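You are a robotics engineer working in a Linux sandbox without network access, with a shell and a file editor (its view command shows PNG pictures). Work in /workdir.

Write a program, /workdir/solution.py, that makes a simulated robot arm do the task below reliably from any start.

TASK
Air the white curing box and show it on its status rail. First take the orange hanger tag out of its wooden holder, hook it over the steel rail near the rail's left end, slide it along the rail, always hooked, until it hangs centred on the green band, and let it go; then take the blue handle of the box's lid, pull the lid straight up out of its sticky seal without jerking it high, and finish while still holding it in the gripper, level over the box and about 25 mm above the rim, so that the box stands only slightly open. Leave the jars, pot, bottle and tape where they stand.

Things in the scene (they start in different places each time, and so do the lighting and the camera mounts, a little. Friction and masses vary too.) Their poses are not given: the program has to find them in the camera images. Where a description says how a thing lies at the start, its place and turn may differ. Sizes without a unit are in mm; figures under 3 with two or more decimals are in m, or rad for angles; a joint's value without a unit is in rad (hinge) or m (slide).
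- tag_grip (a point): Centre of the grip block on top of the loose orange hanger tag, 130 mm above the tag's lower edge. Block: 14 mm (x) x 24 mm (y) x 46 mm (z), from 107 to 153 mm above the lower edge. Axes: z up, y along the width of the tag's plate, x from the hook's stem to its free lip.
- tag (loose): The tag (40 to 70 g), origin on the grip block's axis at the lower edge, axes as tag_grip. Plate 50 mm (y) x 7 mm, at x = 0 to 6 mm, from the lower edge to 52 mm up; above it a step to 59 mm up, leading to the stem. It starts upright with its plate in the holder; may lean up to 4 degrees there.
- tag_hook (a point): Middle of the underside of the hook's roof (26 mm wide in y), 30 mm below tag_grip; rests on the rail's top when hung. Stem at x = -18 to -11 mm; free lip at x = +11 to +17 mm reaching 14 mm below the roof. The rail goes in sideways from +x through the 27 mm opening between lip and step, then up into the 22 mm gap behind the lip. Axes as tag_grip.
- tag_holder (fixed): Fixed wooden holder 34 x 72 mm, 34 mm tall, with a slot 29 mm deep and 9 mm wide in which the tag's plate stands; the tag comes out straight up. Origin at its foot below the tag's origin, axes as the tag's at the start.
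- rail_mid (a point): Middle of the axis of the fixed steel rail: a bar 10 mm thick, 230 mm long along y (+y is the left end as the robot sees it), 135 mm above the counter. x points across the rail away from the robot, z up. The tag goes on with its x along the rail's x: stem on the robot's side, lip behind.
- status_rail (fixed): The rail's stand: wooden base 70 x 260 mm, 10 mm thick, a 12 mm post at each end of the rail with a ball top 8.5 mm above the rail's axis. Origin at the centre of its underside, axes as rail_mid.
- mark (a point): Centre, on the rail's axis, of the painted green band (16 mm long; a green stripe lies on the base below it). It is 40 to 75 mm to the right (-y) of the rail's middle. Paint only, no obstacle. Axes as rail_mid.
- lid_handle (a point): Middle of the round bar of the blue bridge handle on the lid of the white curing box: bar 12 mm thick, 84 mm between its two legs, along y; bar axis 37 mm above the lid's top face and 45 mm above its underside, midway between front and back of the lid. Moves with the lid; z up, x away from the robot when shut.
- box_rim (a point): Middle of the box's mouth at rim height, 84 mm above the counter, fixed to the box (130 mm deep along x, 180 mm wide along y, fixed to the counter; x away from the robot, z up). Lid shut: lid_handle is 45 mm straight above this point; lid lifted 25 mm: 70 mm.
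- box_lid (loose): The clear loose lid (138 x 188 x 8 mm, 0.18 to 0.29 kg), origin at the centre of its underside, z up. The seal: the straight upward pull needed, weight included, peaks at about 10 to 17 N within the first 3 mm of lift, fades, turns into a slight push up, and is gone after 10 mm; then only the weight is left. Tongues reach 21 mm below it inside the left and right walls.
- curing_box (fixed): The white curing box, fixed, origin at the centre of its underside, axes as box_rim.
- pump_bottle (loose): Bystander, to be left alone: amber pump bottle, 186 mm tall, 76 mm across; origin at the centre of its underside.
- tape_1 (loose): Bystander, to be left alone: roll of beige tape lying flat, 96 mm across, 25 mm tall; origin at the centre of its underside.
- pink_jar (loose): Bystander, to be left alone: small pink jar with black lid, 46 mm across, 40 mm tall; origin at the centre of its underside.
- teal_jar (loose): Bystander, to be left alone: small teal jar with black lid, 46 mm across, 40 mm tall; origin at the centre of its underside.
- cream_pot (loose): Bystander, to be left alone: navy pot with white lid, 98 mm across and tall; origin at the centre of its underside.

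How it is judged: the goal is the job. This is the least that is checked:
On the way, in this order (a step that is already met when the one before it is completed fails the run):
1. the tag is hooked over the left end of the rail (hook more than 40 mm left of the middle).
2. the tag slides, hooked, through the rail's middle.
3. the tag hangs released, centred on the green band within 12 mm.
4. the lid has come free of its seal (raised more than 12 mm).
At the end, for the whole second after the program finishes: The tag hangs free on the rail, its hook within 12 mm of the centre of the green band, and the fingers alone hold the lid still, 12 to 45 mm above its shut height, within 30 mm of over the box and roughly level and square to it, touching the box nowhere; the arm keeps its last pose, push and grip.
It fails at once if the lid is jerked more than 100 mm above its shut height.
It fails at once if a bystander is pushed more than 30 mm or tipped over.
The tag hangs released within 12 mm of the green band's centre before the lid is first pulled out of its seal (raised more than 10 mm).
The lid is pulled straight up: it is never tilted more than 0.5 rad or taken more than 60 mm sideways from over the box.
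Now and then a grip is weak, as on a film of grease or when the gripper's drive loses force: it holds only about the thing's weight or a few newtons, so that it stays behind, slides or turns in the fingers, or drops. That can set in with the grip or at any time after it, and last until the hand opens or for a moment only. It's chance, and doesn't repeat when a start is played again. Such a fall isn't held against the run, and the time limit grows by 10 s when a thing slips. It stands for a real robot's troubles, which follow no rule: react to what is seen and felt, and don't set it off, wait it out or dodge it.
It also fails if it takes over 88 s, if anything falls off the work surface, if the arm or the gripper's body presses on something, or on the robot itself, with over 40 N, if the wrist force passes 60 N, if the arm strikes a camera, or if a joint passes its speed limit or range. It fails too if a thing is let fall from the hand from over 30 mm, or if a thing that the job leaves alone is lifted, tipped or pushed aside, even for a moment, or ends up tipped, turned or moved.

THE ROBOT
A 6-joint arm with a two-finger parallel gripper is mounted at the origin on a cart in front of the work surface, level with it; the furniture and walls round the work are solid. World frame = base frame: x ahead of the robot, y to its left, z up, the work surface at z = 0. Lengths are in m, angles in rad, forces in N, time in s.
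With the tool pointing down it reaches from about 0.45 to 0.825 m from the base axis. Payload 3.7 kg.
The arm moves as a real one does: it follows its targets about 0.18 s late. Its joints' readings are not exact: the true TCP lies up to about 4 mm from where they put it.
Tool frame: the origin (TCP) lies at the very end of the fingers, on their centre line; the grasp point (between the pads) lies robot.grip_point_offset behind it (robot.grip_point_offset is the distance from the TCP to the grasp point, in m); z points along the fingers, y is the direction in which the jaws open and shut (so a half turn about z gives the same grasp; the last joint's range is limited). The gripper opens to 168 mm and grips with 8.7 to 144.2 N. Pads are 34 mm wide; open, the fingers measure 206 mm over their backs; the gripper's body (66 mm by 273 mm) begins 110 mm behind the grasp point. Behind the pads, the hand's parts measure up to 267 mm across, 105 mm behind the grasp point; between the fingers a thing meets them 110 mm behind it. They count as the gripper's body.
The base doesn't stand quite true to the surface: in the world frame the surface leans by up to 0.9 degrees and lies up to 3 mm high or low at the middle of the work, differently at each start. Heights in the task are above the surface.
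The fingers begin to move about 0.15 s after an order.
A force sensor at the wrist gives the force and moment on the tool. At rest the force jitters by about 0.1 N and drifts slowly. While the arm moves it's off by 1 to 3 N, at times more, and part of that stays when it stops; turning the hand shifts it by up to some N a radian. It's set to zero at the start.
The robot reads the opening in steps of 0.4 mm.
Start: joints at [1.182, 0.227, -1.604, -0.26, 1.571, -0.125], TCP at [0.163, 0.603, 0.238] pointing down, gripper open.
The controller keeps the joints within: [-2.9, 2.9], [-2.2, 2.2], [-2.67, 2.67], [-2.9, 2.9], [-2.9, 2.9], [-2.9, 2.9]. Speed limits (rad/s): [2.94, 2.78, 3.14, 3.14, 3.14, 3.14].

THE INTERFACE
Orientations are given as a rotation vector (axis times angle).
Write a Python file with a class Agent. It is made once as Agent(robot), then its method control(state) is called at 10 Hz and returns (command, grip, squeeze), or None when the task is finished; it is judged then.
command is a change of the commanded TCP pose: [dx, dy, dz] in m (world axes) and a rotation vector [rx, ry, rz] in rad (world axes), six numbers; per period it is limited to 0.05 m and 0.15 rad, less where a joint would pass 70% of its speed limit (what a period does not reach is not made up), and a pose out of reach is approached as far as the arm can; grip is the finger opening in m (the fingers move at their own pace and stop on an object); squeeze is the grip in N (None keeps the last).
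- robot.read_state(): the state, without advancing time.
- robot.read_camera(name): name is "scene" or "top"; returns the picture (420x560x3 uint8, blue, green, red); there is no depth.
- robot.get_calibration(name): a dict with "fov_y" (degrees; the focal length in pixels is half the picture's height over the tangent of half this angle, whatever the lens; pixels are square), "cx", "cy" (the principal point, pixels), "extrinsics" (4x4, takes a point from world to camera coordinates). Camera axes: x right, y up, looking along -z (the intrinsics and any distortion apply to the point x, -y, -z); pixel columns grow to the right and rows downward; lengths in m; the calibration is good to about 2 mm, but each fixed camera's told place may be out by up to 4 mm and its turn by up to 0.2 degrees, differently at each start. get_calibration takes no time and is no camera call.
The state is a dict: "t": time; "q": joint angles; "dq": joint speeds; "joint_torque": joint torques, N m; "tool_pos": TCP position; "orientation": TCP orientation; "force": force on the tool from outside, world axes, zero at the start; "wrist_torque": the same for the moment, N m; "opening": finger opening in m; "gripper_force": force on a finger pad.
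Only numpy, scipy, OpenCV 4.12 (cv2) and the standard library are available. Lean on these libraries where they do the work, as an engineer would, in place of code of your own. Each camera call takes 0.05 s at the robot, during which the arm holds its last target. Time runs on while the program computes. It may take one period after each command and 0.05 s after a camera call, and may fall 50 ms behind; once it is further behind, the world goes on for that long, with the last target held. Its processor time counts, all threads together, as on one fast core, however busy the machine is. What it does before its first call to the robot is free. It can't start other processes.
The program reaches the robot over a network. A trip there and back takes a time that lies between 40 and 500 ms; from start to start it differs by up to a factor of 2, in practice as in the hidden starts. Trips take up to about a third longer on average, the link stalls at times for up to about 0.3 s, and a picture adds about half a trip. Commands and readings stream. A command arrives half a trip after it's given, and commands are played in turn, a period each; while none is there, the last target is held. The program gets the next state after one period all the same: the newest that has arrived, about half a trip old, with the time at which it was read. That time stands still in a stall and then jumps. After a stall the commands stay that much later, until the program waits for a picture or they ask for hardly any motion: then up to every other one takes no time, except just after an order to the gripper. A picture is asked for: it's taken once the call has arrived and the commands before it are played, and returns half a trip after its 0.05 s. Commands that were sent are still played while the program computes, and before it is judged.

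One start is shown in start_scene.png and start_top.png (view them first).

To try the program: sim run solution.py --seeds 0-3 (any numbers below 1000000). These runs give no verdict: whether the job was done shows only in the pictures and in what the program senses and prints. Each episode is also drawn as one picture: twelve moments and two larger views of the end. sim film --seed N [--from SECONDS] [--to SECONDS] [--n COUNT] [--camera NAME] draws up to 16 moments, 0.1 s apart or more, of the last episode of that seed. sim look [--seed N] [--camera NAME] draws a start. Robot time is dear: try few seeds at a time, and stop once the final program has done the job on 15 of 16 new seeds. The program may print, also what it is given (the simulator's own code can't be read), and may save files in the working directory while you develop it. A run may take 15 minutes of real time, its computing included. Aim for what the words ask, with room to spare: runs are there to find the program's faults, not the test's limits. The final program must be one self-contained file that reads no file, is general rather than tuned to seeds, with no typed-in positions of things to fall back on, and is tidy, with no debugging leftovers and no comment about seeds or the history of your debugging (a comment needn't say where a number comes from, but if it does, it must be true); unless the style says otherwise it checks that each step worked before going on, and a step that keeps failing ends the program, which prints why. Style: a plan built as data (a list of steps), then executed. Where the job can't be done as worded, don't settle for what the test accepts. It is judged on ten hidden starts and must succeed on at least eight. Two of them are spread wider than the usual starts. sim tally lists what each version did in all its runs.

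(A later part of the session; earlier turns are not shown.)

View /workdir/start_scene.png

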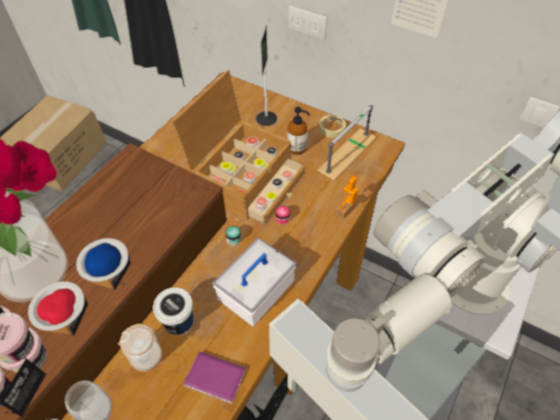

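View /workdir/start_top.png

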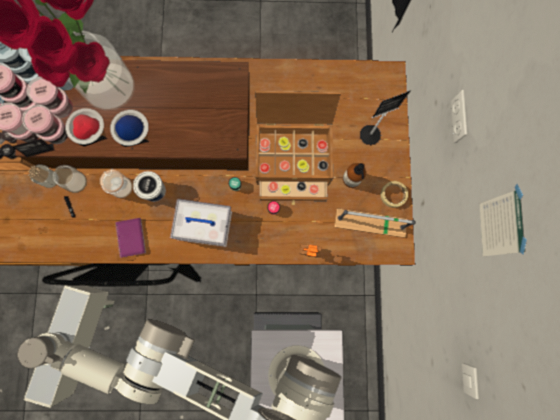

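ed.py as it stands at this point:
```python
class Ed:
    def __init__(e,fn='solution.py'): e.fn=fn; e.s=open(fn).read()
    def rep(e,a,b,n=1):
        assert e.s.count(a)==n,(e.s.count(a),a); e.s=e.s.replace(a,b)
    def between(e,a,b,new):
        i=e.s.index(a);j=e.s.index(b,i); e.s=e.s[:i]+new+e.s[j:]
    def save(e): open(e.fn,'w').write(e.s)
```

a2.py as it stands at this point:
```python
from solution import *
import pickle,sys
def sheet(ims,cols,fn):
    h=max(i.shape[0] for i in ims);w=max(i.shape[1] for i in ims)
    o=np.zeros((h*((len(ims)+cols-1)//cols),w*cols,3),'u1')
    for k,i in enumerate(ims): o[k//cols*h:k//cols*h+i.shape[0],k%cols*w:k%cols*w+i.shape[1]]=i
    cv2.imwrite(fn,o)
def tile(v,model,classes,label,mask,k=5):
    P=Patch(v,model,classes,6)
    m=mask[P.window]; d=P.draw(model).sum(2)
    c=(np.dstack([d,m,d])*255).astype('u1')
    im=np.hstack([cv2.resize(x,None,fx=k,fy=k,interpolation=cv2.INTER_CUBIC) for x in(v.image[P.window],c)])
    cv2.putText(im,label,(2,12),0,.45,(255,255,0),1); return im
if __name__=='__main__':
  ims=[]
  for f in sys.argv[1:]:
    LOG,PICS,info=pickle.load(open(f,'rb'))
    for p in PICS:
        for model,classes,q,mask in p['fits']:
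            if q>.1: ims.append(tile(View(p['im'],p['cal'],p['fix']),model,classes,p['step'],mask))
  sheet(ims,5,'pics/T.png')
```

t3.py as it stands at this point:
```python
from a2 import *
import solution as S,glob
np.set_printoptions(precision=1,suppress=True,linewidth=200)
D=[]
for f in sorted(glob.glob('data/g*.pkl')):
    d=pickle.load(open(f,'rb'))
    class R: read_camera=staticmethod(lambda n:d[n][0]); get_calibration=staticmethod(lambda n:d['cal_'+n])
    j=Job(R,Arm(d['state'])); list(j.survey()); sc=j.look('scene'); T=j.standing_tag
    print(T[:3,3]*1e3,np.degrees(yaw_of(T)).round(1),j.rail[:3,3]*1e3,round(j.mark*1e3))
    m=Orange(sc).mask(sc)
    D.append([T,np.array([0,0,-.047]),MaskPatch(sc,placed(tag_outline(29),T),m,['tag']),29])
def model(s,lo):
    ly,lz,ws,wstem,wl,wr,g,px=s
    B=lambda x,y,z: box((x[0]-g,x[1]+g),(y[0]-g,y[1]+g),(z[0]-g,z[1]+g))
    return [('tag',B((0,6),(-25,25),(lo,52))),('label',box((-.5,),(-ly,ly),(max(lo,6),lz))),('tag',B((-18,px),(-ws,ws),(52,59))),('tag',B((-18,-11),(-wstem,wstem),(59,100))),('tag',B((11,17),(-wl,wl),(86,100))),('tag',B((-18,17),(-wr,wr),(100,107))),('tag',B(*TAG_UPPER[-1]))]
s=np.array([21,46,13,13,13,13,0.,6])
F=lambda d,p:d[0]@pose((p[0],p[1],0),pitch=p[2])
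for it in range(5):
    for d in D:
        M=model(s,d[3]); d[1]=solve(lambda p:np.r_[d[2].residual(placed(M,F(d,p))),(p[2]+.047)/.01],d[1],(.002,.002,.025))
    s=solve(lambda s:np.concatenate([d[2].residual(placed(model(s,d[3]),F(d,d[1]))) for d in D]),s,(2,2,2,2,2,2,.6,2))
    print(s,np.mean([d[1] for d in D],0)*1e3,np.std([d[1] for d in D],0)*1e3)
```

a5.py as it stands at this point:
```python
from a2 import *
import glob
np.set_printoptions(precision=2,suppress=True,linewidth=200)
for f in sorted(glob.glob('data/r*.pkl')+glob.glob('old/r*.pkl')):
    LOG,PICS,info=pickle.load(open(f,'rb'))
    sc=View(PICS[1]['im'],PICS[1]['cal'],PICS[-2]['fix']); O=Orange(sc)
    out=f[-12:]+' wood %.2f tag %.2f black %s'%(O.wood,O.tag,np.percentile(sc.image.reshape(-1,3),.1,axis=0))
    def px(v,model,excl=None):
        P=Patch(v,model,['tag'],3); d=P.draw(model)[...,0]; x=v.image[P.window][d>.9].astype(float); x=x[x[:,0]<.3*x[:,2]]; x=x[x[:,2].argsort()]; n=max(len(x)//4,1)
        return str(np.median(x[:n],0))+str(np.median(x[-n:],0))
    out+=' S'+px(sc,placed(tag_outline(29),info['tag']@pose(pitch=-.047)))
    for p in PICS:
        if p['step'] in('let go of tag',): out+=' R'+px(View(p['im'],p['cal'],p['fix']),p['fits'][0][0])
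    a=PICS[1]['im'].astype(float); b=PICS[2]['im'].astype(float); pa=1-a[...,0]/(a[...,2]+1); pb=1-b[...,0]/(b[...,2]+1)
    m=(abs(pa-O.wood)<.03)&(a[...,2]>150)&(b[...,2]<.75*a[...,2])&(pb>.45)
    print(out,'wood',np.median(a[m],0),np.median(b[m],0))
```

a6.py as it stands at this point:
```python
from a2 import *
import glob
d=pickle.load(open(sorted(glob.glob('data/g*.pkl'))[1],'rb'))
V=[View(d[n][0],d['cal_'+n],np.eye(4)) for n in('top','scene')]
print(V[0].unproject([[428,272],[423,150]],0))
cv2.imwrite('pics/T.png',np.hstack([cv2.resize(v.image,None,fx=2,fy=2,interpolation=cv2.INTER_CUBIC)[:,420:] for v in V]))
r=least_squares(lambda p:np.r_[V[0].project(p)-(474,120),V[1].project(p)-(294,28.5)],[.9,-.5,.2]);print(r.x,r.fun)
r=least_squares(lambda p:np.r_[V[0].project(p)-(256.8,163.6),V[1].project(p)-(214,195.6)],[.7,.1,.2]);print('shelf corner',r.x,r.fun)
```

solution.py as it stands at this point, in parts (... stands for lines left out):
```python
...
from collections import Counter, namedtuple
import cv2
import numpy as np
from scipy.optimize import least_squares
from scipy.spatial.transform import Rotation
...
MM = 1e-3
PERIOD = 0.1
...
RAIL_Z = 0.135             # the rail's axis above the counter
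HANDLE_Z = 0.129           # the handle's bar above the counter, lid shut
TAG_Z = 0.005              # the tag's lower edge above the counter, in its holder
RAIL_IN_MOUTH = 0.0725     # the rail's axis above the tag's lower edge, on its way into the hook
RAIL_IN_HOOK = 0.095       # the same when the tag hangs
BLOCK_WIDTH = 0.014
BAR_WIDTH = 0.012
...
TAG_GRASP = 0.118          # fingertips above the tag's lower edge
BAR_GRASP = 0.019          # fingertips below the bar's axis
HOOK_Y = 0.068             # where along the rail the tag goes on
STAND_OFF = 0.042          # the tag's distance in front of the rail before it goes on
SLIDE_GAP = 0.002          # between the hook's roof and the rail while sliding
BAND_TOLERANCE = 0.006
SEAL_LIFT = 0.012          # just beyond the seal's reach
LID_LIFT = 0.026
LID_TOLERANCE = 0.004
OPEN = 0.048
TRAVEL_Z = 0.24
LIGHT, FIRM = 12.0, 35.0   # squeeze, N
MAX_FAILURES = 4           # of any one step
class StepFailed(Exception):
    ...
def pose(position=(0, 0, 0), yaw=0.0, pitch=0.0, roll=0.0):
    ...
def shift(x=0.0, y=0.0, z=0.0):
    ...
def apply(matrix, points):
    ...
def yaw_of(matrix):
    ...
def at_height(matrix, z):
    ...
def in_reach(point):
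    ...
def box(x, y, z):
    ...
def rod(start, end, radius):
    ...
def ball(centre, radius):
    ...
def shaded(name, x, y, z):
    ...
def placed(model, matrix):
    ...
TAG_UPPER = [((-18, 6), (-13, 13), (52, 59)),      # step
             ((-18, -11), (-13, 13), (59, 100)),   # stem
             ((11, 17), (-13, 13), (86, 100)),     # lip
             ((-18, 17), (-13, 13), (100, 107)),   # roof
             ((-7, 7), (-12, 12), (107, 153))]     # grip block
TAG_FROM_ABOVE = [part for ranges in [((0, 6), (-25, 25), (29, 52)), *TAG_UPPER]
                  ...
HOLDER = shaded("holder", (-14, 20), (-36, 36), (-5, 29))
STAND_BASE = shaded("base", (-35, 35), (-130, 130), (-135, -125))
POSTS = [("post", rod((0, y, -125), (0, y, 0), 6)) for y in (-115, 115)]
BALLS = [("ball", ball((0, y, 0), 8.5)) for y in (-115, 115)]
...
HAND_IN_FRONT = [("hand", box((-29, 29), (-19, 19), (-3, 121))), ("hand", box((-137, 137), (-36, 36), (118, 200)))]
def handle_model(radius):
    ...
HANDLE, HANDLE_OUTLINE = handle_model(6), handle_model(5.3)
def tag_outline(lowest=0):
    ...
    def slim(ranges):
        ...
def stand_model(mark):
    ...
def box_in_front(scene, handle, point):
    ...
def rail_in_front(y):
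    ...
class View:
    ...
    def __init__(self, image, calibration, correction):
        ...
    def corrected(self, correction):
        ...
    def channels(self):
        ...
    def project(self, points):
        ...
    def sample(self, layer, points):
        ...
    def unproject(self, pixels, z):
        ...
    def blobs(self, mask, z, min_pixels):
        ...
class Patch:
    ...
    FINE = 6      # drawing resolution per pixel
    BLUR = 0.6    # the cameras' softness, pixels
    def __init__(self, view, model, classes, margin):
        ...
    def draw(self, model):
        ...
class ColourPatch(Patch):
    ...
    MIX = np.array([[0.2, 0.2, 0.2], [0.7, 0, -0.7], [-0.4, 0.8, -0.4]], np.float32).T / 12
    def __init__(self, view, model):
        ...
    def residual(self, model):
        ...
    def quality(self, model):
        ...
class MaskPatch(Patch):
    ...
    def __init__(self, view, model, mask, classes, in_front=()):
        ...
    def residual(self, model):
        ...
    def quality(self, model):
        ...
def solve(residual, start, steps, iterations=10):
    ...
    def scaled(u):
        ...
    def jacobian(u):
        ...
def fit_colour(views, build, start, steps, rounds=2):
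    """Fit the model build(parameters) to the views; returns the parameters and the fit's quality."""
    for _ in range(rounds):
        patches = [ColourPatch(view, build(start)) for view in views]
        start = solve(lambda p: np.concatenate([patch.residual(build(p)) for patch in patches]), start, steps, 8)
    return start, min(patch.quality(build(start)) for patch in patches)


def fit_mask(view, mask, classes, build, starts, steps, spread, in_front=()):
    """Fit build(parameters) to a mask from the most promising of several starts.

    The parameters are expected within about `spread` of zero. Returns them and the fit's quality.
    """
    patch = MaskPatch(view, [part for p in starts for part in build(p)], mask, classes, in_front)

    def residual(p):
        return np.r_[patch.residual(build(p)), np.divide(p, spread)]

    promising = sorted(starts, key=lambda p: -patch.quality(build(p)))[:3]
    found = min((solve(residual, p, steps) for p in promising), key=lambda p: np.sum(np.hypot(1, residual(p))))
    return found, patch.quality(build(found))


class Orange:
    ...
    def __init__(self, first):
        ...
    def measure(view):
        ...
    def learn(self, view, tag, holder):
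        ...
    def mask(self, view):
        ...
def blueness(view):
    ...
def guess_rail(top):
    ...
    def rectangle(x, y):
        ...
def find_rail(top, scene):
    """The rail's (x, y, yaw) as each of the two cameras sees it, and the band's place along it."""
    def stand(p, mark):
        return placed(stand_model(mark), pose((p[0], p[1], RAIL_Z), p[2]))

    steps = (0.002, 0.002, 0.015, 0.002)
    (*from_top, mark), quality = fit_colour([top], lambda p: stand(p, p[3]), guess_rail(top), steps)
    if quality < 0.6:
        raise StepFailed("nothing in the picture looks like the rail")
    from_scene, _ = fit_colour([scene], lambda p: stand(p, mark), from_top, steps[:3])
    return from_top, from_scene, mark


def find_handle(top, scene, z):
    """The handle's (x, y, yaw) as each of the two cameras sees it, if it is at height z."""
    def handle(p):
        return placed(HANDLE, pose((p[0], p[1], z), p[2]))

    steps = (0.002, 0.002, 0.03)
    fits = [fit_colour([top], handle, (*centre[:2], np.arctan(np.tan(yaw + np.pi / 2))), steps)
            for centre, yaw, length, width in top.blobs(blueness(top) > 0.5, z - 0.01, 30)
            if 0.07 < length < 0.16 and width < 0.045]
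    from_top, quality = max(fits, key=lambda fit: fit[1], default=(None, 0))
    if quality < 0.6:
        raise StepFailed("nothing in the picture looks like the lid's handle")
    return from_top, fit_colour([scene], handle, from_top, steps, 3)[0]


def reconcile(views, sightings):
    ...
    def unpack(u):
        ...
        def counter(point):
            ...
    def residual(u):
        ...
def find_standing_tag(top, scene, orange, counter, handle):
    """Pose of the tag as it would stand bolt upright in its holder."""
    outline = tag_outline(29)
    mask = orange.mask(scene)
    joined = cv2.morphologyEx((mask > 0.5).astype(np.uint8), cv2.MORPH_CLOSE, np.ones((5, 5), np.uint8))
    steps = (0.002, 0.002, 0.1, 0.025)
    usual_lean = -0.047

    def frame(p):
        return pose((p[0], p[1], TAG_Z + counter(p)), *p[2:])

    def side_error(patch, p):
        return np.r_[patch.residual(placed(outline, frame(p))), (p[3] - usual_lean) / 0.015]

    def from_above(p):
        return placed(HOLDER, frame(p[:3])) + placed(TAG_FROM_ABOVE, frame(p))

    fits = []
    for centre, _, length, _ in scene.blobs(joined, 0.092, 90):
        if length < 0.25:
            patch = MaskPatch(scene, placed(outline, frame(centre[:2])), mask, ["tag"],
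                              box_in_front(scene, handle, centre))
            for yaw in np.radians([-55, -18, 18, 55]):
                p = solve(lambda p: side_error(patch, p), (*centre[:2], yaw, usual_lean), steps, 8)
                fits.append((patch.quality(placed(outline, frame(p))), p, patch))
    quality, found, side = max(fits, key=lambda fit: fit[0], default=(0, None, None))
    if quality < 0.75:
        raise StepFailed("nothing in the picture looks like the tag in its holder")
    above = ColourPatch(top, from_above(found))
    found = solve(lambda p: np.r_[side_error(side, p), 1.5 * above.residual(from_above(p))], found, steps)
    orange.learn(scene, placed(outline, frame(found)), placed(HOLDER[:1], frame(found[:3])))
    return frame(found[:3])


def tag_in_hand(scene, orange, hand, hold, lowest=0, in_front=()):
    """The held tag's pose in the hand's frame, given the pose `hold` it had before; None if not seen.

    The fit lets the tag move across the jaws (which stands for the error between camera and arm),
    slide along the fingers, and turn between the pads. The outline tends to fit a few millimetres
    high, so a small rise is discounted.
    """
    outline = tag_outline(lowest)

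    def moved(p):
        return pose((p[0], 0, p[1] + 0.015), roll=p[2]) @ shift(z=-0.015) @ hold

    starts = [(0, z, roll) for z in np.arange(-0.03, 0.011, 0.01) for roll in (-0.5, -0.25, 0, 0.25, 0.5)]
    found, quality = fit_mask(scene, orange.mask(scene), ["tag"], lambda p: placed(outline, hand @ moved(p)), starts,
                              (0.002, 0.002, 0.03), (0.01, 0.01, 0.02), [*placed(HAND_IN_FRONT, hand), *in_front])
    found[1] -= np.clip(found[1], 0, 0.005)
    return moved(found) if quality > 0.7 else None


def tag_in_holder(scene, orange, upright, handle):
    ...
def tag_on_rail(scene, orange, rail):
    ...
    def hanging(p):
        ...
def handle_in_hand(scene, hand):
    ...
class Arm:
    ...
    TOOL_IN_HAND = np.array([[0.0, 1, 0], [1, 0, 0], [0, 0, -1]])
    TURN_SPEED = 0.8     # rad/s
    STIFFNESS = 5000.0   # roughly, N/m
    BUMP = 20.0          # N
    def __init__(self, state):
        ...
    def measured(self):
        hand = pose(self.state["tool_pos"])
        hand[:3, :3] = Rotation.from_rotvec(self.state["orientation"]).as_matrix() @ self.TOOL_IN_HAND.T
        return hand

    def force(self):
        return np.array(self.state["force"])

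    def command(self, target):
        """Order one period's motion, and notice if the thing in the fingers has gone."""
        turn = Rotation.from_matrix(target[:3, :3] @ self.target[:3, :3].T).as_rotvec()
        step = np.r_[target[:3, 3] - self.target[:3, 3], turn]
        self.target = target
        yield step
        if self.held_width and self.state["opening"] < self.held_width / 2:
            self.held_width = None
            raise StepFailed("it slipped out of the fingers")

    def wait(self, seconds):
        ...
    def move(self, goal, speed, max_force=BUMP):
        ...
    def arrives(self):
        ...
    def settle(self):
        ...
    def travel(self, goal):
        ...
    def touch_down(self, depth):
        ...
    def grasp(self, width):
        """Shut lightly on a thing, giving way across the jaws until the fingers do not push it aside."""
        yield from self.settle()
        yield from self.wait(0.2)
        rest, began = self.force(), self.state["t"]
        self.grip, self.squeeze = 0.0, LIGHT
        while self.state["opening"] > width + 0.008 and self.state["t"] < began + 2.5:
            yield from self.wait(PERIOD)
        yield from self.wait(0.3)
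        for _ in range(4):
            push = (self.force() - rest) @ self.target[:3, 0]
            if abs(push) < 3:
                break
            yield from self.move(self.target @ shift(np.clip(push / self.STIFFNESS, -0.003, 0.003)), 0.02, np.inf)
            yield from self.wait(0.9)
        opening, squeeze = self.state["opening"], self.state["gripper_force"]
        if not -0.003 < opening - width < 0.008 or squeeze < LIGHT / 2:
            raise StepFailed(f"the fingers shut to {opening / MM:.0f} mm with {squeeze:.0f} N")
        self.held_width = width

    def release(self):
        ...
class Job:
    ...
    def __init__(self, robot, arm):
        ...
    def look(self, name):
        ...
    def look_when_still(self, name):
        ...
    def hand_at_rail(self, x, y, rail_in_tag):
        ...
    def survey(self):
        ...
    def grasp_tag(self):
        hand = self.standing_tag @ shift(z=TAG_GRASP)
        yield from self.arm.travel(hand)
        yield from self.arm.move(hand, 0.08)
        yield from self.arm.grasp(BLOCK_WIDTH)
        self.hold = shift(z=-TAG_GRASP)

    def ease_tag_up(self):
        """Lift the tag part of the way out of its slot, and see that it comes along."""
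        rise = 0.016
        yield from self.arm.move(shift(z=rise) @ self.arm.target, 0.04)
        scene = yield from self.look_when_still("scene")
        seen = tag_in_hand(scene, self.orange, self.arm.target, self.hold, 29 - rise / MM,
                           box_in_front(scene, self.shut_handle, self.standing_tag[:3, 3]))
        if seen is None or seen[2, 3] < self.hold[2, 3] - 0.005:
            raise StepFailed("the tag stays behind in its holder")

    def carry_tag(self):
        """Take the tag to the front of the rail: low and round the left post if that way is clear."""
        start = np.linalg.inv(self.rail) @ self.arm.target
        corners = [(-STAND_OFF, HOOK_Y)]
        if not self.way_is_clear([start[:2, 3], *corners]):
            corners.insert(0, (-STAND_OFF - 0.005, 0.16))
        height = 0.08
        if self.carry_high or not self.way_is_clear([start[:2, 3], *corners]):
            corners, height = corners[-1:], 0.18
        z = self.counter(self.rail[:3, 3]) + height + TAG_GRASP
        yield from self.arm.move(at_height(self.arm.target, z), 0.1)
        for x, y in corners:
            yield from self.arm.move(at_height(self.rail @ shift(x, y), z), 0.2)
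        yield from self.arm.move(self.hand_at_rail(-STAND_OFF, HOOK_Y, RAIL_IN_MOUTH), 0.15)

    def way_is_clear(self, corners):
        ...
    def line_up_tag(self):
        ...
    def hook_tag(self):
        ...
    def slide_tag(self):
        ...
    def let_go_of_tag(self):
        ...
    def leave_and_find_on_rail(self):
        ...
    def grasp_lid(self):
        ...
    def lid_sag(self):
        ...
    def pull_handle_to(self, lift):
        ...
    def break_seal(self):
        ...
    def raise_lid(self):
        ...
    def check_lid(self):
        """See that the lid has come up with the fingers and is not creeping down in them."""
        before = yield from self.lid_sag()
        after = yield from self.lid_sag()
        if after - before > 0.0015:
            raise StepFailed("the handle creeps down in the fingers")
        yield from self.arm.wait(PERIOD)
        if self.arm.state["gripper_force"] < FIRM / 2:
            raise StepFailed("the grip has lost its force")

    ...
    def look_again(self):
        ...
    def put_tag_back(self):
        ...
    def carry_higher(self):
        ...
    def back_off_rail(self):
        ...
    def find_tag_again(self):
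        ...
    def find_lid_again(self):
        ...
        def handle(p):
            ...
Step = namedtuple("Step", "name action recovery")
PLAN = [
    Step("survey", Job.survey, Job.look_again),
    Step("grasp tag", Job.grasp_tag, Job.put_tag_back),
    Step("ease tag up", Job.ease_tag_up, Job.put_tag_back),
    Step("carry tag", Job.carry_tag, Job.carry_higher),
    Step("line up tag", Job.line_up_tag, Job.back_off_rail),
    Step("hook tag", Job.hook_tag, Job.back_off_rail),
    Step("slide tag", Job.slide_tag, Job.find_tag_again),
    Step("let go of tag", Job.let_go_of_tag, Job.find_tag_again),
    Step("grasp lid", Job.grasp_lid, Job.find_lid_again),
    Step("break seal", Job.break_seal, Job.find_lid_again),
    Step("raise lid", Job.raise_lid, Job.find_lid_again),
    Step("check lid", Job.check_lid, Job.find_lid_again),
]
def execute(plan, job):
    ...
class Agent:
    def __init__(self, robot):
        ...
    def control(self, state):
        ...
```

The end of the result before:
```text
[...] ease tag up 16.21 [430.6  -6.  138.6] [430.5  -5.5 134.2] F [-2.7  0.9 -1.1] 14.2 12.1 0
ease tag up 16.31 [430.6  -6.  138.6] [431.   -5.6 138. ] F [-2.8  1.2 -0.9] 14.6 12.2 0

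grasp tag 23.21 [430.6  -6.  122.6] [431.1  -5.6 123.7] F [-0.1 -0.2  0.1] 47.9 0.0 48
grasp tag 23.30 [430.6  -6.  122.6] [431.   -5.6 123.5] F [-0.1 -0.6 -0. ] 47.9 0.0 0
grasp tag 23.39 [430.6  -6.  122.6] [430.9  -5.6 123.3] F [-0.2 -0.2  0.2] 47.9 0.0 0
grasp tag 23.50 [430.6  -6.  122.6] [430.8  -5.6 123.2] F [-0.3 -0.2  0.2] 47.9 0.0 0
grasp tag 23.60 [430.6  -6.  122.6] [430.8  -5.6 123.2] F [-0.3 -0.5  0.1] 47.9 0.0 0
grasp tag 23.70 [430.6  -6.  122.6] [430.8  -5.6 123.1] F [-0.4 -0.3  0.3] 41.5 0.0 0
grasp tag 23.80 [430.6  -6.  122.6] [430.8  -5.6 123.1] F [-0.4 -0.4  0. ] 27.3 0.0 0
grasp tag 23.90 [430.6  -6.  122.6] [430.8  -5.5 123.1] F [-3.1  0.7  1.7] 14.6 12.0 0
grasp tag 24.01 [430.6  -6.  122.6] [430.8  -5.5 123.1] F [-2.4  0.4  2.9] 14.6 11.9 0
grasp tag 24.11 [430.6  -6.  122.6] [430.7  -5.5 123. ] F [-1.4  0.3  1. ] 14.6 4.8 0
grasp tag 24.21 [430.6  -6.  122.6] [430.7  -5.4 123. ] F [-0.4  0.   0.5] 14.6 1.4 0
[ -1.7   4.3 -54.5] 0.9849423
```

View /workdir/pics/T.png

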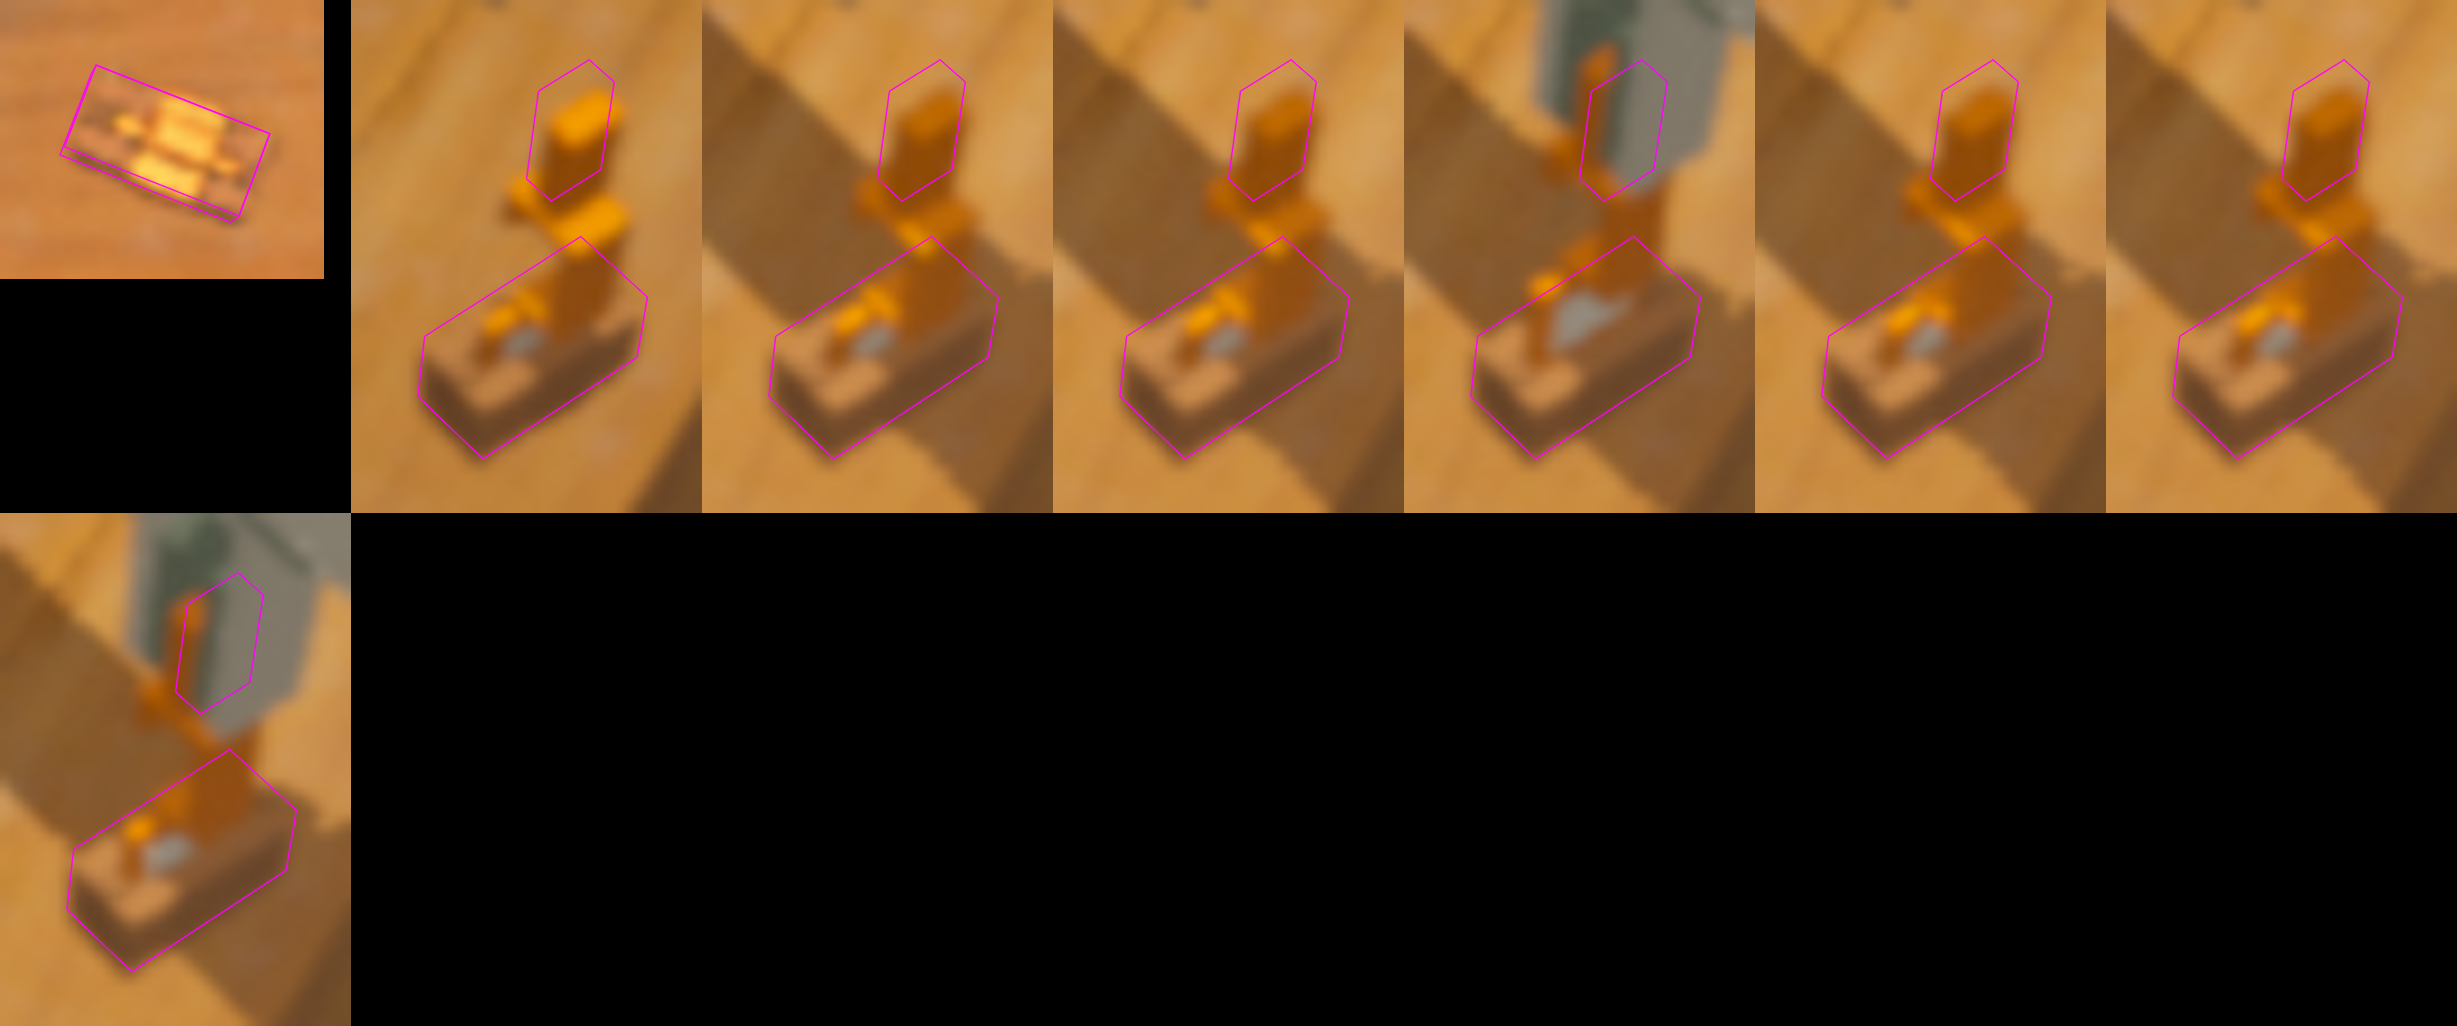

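```bash
cd /workdir; python3 - <<'E'
from ed import *
e=Ed()
e.between("    steps = (0.002, 0.002, 0.1, 0.025)\n    usual_lean","    def side_error",'''    steps = (0.002, 0.002, 0.1, 0.025, 0.002)
    usual_lean = -0.047

    def upright(p):
        """p is (x, y, yaw, lean, error of the counter's height)."""
        return pose((p[0], p[1], TAG_Z + counter(p) + p[4]), p[2])

    def frame(p):
        return upright(p) @ pose(pitch=p[3])

''')
e.rep("(p[3] - usual_lean) / 0.015]","(p[3] - usual_lean) / 0.015, p[4] / 0.002]")
e.rep("placed(HOLDER, frame(p[:3]))","placed(HOLDER, upright(p))")
e.between("            patch = MaskPatch(scene, placed(outline, frame(centre","                fits.append",'''            starts = [(*centre[:2], yaw, usual_lean) for yaw in np.radians([-18, 18, -55, 55])]
            patch = MaskPatch(scene, placed(outline, frame((*starts[0], 0))), mask, ["tag"],
                              box_in_front(scene, handle, centre))
            for start in starts:
                p = (*solve(lambda p: side_error(patch, (*p, 0)), start, steps[:4], 8), 0)
''')
e.between("    above = ColourPatch(top, from_above(found))","\n\ndef tag_in_hand",'''    for _ in range(2):
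        above = ColourPatch(top, from_above(found))
        found = solve(lambda p: np.r_[side_error(side, p), 1.5 * above.residual(from_above(p))], found, steps)
    orange.learn(scene, placed(outline, frame(found)), placed(HOLDER[:1], upright(found)))
    return upright(found)
''')
e.between("    def ease_tag_up","    def carry_tag",'''    def tag_in_slot(self, hold, rise):
        """The tag's pose in the hand, which has risen this far since it gripped the tag in its holder."""
        scene = yield from self.look_when_still("scene")
        seen = tag_in_hand(scene, self.orange, self.arm.target, hold, 29 - rise / MM,
                           box_in_front(scene, self.shut_handle, self.standing_tag[:3, 3]))
        if seen is None:
            raise StepFailed("the tag is not seen in the fingers")
        return seen

    def ease_tag_up(self):
        """Lift the tag part of the way out of its slot, and see that it comes along."""
        rise = 0.018
        before = yield from self.tag_in_slot(self.hold, 0)
        yield from self.arm.move(shift(z=rise) @ self.arm.target, 0.04)
        after = yield from self.tag_in_slot(before, rise)
        if before[2, 3] - after[2, 3] > 0.4 * rise:
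            raise StepFailed("the tag stays behind in its holder")
        self.arm.check_squeeze()

''')
e.rep('''    def command(self, target):''','''    def check_squeeze(self):
        if self.state["gripper_force"] < self.squeeze / 2:
            raise StepFailed(f"the grip is weak, {self.state['gripper_force']:.0f} N")

    def command(self, target):''')
e.between('        opening, squeeze = self.state','        self.held_width = width','''        if not -0.003 < self.state["opening"] - width < 0.008:
            raise StepFailed(f"the fingers shut to {self.state['opening'] / MM:.0f} mm")
        self.check_squeeze()
''')
e.rep('''        if self.arm.state["gripper_force"] < FIRM / 2:
            raise StepFailed("the grip has lost its force")
''','''        self.arm.check_squeeze()
''')
e.save()
E
cat > a8.py <<'E'
from a2 import *
import solution as S,glob
np.set_printoptions(precision=1,suppress=True,linewidth=200)
_fm=S.fit_mask
def fm(*a):
    p,q=_fm(*a); print(p*1e3,round(q,2),end=' '); return p,q
S.fit_mask=fm
for f in sorted(glob.glob('old/r*.pkl'))+glob.glob('data/r*.pkl'):
    if f[-17:-11] in('217859','217861','217863','217865'): continue
    LOG,PICS,info=pickle.load(open(f,'rb'))
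    top,sc=[View(p['im'],p['cal'],PICS[-2 if p['n']=='scene' else -1]['fix']) for p in PICS[:2]]
    O=Orange(sc); T=find_standing_tag(top,sc,O,lambda p:info['tag'][2,3]-TAG_Z,info['handle'])
    sl=[l for l in LOG if l[0]=='hook tag']
    true=-(sl[-1][2][2,3]-info['rail'][2,3]-.023)*1e3 if sl else np.nan
    print(f[-16:],(T-info['tag'])[:3,3]*1e3,'yaw %.1f'%np.degrees(yaw_of(T)-yaw_of(info['tag'])),'touch-dz %.1f'%true,end=' ')
    tag_in_holder(sc,O,T,info['handle']); print()
E
python3 a8.py;  python3 t3.py | head -18 | paste - -
```

```text
r216850_1346.pkl [-0.7  0.8  3.7] yaw -0.5 touch-dz 0.0 [ -1.5  -0.2 -29.5] 0.98 
r216852_1339.pkl [-1.3  0.1  1.2] yaw -1.9 touch-dz -0.4 [ -0.4   0.4 -35.9] 0.98 
r216865_1350.pkl [-0.5  0.5  2. ] yaw 0.1 touch-dz 12.6 [  0.7  -0.  -56.3] 0.98 
r216895_1341.pkl [-0.6  0.2  0.6] yaw 0.0 touch-dz -0.2 [  0.6  -0.6 -29.1] 0.98 
r217367_1568.pkl [-0.2  0.1 -0.9] yaw -0.2 touch-dz -0.5 [  0.5   0.2 -46.7] 0.96 
r217371_1567.pkl [-0.5  0.4  2.3] yaw -0.4 touch-dz 1.0 [  0.4   0.1 -26.8] 0.99 
r217371_1570.pkl [ 0.1 -0.   0.4] yaw 0.1 touch-dz -2.2 [  2.2   0.2 -54.3] 0.95 
r217392_1566.pkl [ 0.1 -0.1  0.6] yaw -0.3 touch-dz 2.3 [  0.5   0.2 -64.1] 0.97 
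r217429_1618.pkl [0.1 0.8 1.8] yaw -0.1 touch-dz 0.2 [ -2.3   0.2 -31.9] 0.98 
r217430_1615.pkl [-0.3 -0.   0.5] yaw -0.2 touch-dz -1.2 [  1.3  -0.1 -34.8] 0.99 
r217442_1607.pkl [0.1 0.2 1.3] yaw -0.0 touch-dz 0.4 [ -0.3  -0.4 -39.2] 0.99 
r217445_1631.pkl [-0.4  0.3  1.6] yaw 0.3 touch-dz -0.9 [ -0.   -0.  -49.4] 0.97 
r217842_1872.pkl [ 0.   0.  -0.3] yaw 0.2 touch-dz 0.7 [  0.8  -0.6 -57.8] 0.98 
r217859_1873.pkl [-2.7  3.3  4.7] yaw 0.7 touch-dz -1.8 [  2.9  -0.6 -60.8] 0.97 
r217861_1873.pkl [-2.7  3.3  4.7] yaw 0.7 touch-dz -1.8 [  2.9  -0.6 -60.8] 0.97 
r217863_1873.pkl [-2.7  3.3  4.7] yaw 0.7 touch-dz -1.8 [  2.9  -0.6 -60.8] 0.97 
r217865_1873.pkl [-2.7  3.3  4.7] yaw 0.7 touch-dz -1.8 [  2.9  -0.6 -60.8] 0.97 
r217867_1873.pkl [0.  0.1 0.5] yaw -0.1 touch-dz -1.8 [  1.5  -0.5 -62.3] 0.97 
r217944_1916.pkl [ 0.1 -0.2 -0.8] yaw -0.9 touch-dz -22.1 [  2.   -0.4 -67.9] 0.97 
r217954_1917.pkl [ 0.3 -0.1 -0.9] yaw 0.1 touch-dz -17.6 [  1.    0.1 -49.8] 0.98 
r218619_2386.pkl [ 0.3 -1.4 -6.8] yaw -0.9 touch-dz nan [  0.8   1.  -48.4] 0.98 
[458.2  61.    5.9] -0.9 [ 617.8 -281.9  134.1] -69	[549.4 -61.8   5. ] 8.5 [ 524.5 -282.5  132.9] -61
[517.3 -88.3   6.7] -17.9 [ 448.6 -256.1  135. ] -47	[476.8  87.    8.6] 5.9 [ 473.1 -260.5  131.6] -60
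[453.3 -82.7   7.9] 4.5 [ 583.7 -217.4  136.7] -60	[454.9 141.9   5.3] 32.1 [ 456.6 -231.   134.3] -60
[520.  -28.3   5.2] 16.6 [ 559.5 -221.5  134.4] -50	[488.5 -50.    4.2] -27.7 [ 508.9 -258.   133.4] -57
[427.  -20.6   6.8] -17.1 [ 538.6 -282.3  136.2] -60	[522.4 -44.3   5.2] 9.1 [ 488.3 -274.9  135.5] -75
[443.2 -48.2   7.1] 6.0 [ 537.7 -259.5  134.1] -54	[521.2 -11.2   5.7] -5.3 [ 579.4 -256.4  136.6] -53
[433.  -51.8   6.9] 19.7 [ 584.4 -272.5  137.8] -72	[437.7 -13.2   5.6] -18.8 [ 502.8 -207.9  135.1] -74
[455.5  33.3   4.3] 24.9 [ 529.4 -240.2  135.3] -54	[448.6 161.2   4.9] -14.4 [ 513.6 -253.9  131.7] -60
[430.8  25.7   6.6] -27.1 [ 542.  -244.7  135. ] -41	[519.9  13.2   7.2] -1.3 [ 492.3 -245.9  133.8] -54
```

```bash
cd /workdir; cat > a9.py <<'E'
from a2 import *
import glob
np.set_printoptions(precision=1,suppress=True,linewidth=200)
def overlay(view,model,k=7,mg=6):
    P=Patch(view,model,[n for n,_ in model],mg); im=cv2.resize(view.image[P.window],None,fx=k,fy=k,interpolation=cv2.INTER_CUBIC)
    for n,p in model:
        cv2.polylines(im,[cv2.convexHull(np.round(((view.project(p)-P.low+.5)*k-.5)*16).astype(np.int32))],True,(255,0,255),1,cv2.LINE_AA,4)
    return im
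LOG,PICS,info=pickle.load(open(sys.argv[1],'rb'))
V=[View(p['im'],p['cal'],np.eye(4)) for p in PICS[:2]]
*r,m=find_rail(*V); h=find_handle(*V,HANDLE_Z); print(np.array(r)*1e3,np.array(h)*1e3)
sheet([overlay(v,placed(stand_model(m),pose((*p[:2],RAIL_Z),p[2]))) for v,p in zip(V,r)]+[overlay(v,placed(HANDLE,pose((*p[:2],HANDLE_Z),p[2]))) for v,p in zip(V,h)],2,'pics/T.png')
E
python3 a9.py data/r218619_2386.pkl
```

View /workdir/pics/T.png

```text
[[ 559.5 -289.8   57.3]
 [ 563.5 -281.7   53.9]] [[ 509.7  351.1  -91.8]
 [ 511.   351.2 -101.9]]
```

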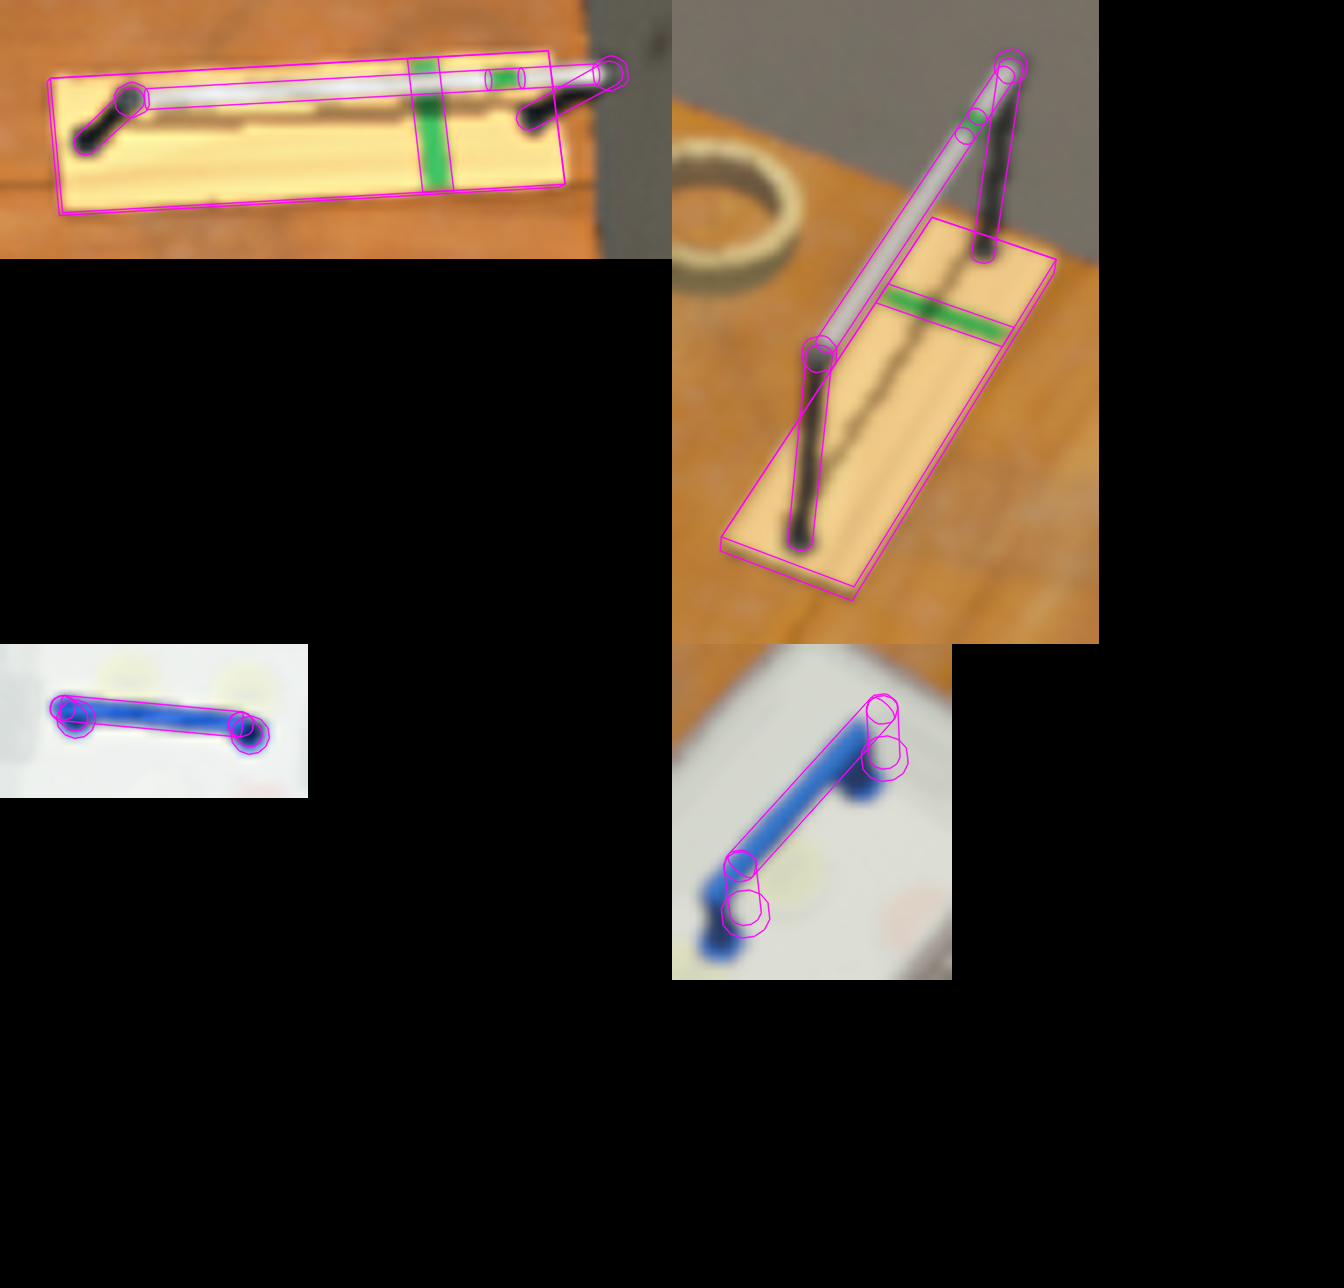

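```bash
cd /workdir; python3 - <<'E'
from ed import *
e=Ed()
e.between("    steps = (0.002, 0.002, 0.1, 0.025, 0.002)","\n\ndef tag_in_hand",'''    steps = (0.002, 0.002, 0.1, 0.025)
    usual_lean = -0.047

    def frame(p):
        """p is (x, y, yaw, lean) or the beginning of that."""
        return pose((p[0], p[1], TAG_Z + counter(p)), *p[2:])

    def side_error(patch, p):
        return np.r_[patch.residual(placed(outline, frame(p))), (p[3] - usual_lean) / 0.015]

    def from_above(p):
        return placed(HOLDER, frame(p[:3])) + placed(TAG_FROM_ABOVE, frame(p))

    fits = []
    for centre, _, length, _ in scene.blobs(joined, 0.092, 90):
        if length < 0.25:
            patch = MaskPatch(scene, placed(outline, frame(centre[:2])), mask, ["tag"],
                              box_in_front(scene, handle, centre))
            for yaw in np.radians([-55, -18, 18, 55]):
                p = solve(lambda p: side_error(patch, p), (*centre[:2], yaw, usual_lean), steps, 8)
                fits.append((patch.quality(placed(outline, frame(p))), p, patch))
    quality, found, side = max(fits, key=lambda fit: fit[0], default=(0, None, None))
    if quality < 0.75:
        raise StepFailed("nothing in the picture looks like the tag in its holder")
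    above = ColourPatch(top, from_above(found))
    found = solve(lambda p: np.r_[side_error(side, p), 1.5 * above.residual(from_above(p))], found, steps)
    orange.learn(scene, placed(outline, frame(found)), placed(HOLDER[:1], frame(found[:3])))
    return frame(found[:3])
''')
e.rep("def fit_mask(",'''def refit_nearby(view, build, near, steps, name):
    """Fit (x, y, yaw) in a second view, whose camera may place the thing up to 2 cm from `near`."""
    starts = [np.add(near, (x * MM, y * MM, 0)) for x in range(-14, 15, 7) for y in range(-21, 22, 7)]
    models = [build(p) for p in starts]
    qualities = [ColourPatch(view, model).quality(model) for model in models]
    found, quality = fit_colour([view], build, starts[np.argmax(qualities)], steps)
    if quality < 0.5:
        raise StepFailed(f"the two cameras do not agree on the {name}")
    return found


def fit_mask(''')
e.between("    from_scene, _ = fit_colour([scene], lambda p: stand","\n\ndef find_handle",'''    return from_top, refit_nearby(scene, lambda p: stand(p, mark), from_top, steps[:3], "rail"), mark
''')
e.rep("fit_colour([scene], handle, from_top, steps, 3)[0]",'refit_nearby(scene, handle, from_top, steps, "handle")')
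e.save()
E
cat > a10.py <<'E'
from a2 import *
import solution as S,glob,time
np.set_printoptions(precision=1,suppress=True,linewidth=200)
Q=[];_f=S.fit_colour
def f(*a):
    r=_f(*a); Q.append(r[1]); return r
S.fit_colour=f
def all_():
    for f in sorted(glob.glob('data/g*.pkl')):
        d=pickle.load(open(f,'rb')); yield [View(d[n][0],d['cal_'+n],np.eye(4)) for n in('top','scene')]
    P=pickle.load(open('data/r218619_2386.pkl','rb'))[1]; yield [View(p['im'],p['cal'],np.eye(4)) for p in P[:2]]
for V in all_():
    t=time.process_time();Q.clear(); *r,m=find_rail(*V); h=find_handle(*V,HANDLE_Z)
    # robustness: same fits with the scene camera displaced by another 10 mm
    W=[V[0],V[1].corrected(shift(0.004,-0.006*np.sign(r[1][1]-r[0][1]),0))]; q=list(Q); dt=time.process_time()-t
    *r2,m=find_rail(*W); h2=find_handle(*W,HANDLE_Z)
    px=lambda v,p:v.project((*p[:2],.13))
    print((r[1]-r[0])*1e3,(h[1]-h[0])*1e3,np.round(q,2)*100,'%.1f'%dt,(h2[1]-h2[0])[:2]*1e3,px(W[1],r2[1])-px(V[1],r[1]),px(W[1],h2[1])-px(V[1],h[1]))
E
OMP_NUM_THREADS=1 python3 a10.py
```

```text
[4.8 1.  1.8] [ 5.2 -1.   6. ] [83. 86. 93. 94.] 2.8 [4.9 7.4] [-0.  0.] [-0.   0.1]
[-10.1   3.7  -4.1] [-8.2 -1.4 -0.5] [84. 89. 93. 96.] 2.8 [-8.3  6.3] [-0. -0.] [-0.  -0.1]
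[2.6 5.1 6. ] [ 3.3  5.3 -3.8] [96. 91. 93. 94.] 2.7 [ 2.7 13.1] [ 0.  -0.1] [0. 0.]
[-5.5 14.2  1.7] [-5.5  5.8  3.7] [87. 89. 93. 93.] 2.8 [-6.  13.6] [0. 0.] [-0. -0.]
[ 8.4 -5.5  3.3] [ 4.6 -1.9  7.6] [93. 94. 94. 96.] 3.0 [11.7 -5.5] [0. 0.] [-0.   0.1]
[6.6 1.2 4.8] [ 5.4 -1.1 -0.7] [96. 94. 95. 94.] 3.0 [5.1 7. ] [ 0. -0.] [-0.   0.1]
[ 4.  -0.6 -5.5] [ 4.6 -1.6 -2.5] [94. 75. 95. 96.] 3.2 [-13.7   9.8] [0. 0.] [5.3 8.9]
[-7.6  5.  -4.5] [-4.4  1.3 -7.5] [87. 62. 95. 96.] 3.1 [-4.6  9.2] [ 0.  -0.1] [ 0.  -0.1]
[ 8.7 -3.2 -0.4] [ 7.  -0.   0.1] [94. 94. 95. 96.] 3.0 [13.8 -3.4] [-0.   0.1] [0.1 0.1]
[-6.4  2.9 -0.8] [-7.7  3.8  1.7] [92. 89. 94. 94.] 3.0 [-7.8 12.1] [-0.  0.] [ 0. -0.]
[ 0.4 -0.7 -5.2] [ 0.9 -2.5 -2.2] [88. 92. 95. 97.] 3.1 [ 8.2 -5.8] [-0.  0.] [-0.  0.]
[ 2.5  0.5 -0.6] [1.7 4.7 9.1] [92. 88. 93. 94.] 3.1 [ 0.9 12.8] [ 0. -0.] [-0. -0.]
[ 2.4 -9.7  4.2] [-0.3 -3.   1.2] [92. 92. 94. 94.] 3.3 [ 7. -7.] [-0.   0.1] [ 0. -0.]
[-3.1 -1.2 -5.1] [-3.4 -1.1  0.8] [93. 87. 95. 95.] 3.3 [ 3.7 -5. ] [0. 0.] [0. 0.]
[ 4.1 -0.5 -5.5] [ 3.9  0.7 -3.3] [87. 94. 94. 96.] 2.8 [11.2 -3.1] [-0.   0.1] [ 0.  -0.1]
[-5.   5.6 -2. ] [ -1.   -2.1 -11.2] [93. 93. 95. 95.] 3.4 [-1.6  5.9] [ 0.  -0.1] [-0.  0.]
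[ 2.1  8.2 -2.8] [2.9 8.3 1.1] [92. 94. 95. 94.] 3.5 [ 2.5 16.1] [ 0. -0.] [ 0. -0.]
[ 7.2  2.6 -0.5] [ 6.9 -0.5 -2.8] [88. 91. 96. 94.] 3.9 [6.2 7.3] [-0.  -0.1] [0. 0.]
[ 4.   8.1 -3.6] [ 2.8 14.1 -2. ] [93. 92. 94. 94.] 3.2 [ 2.6 21.9] [-0. -0.] [-0.  -0.1]
```

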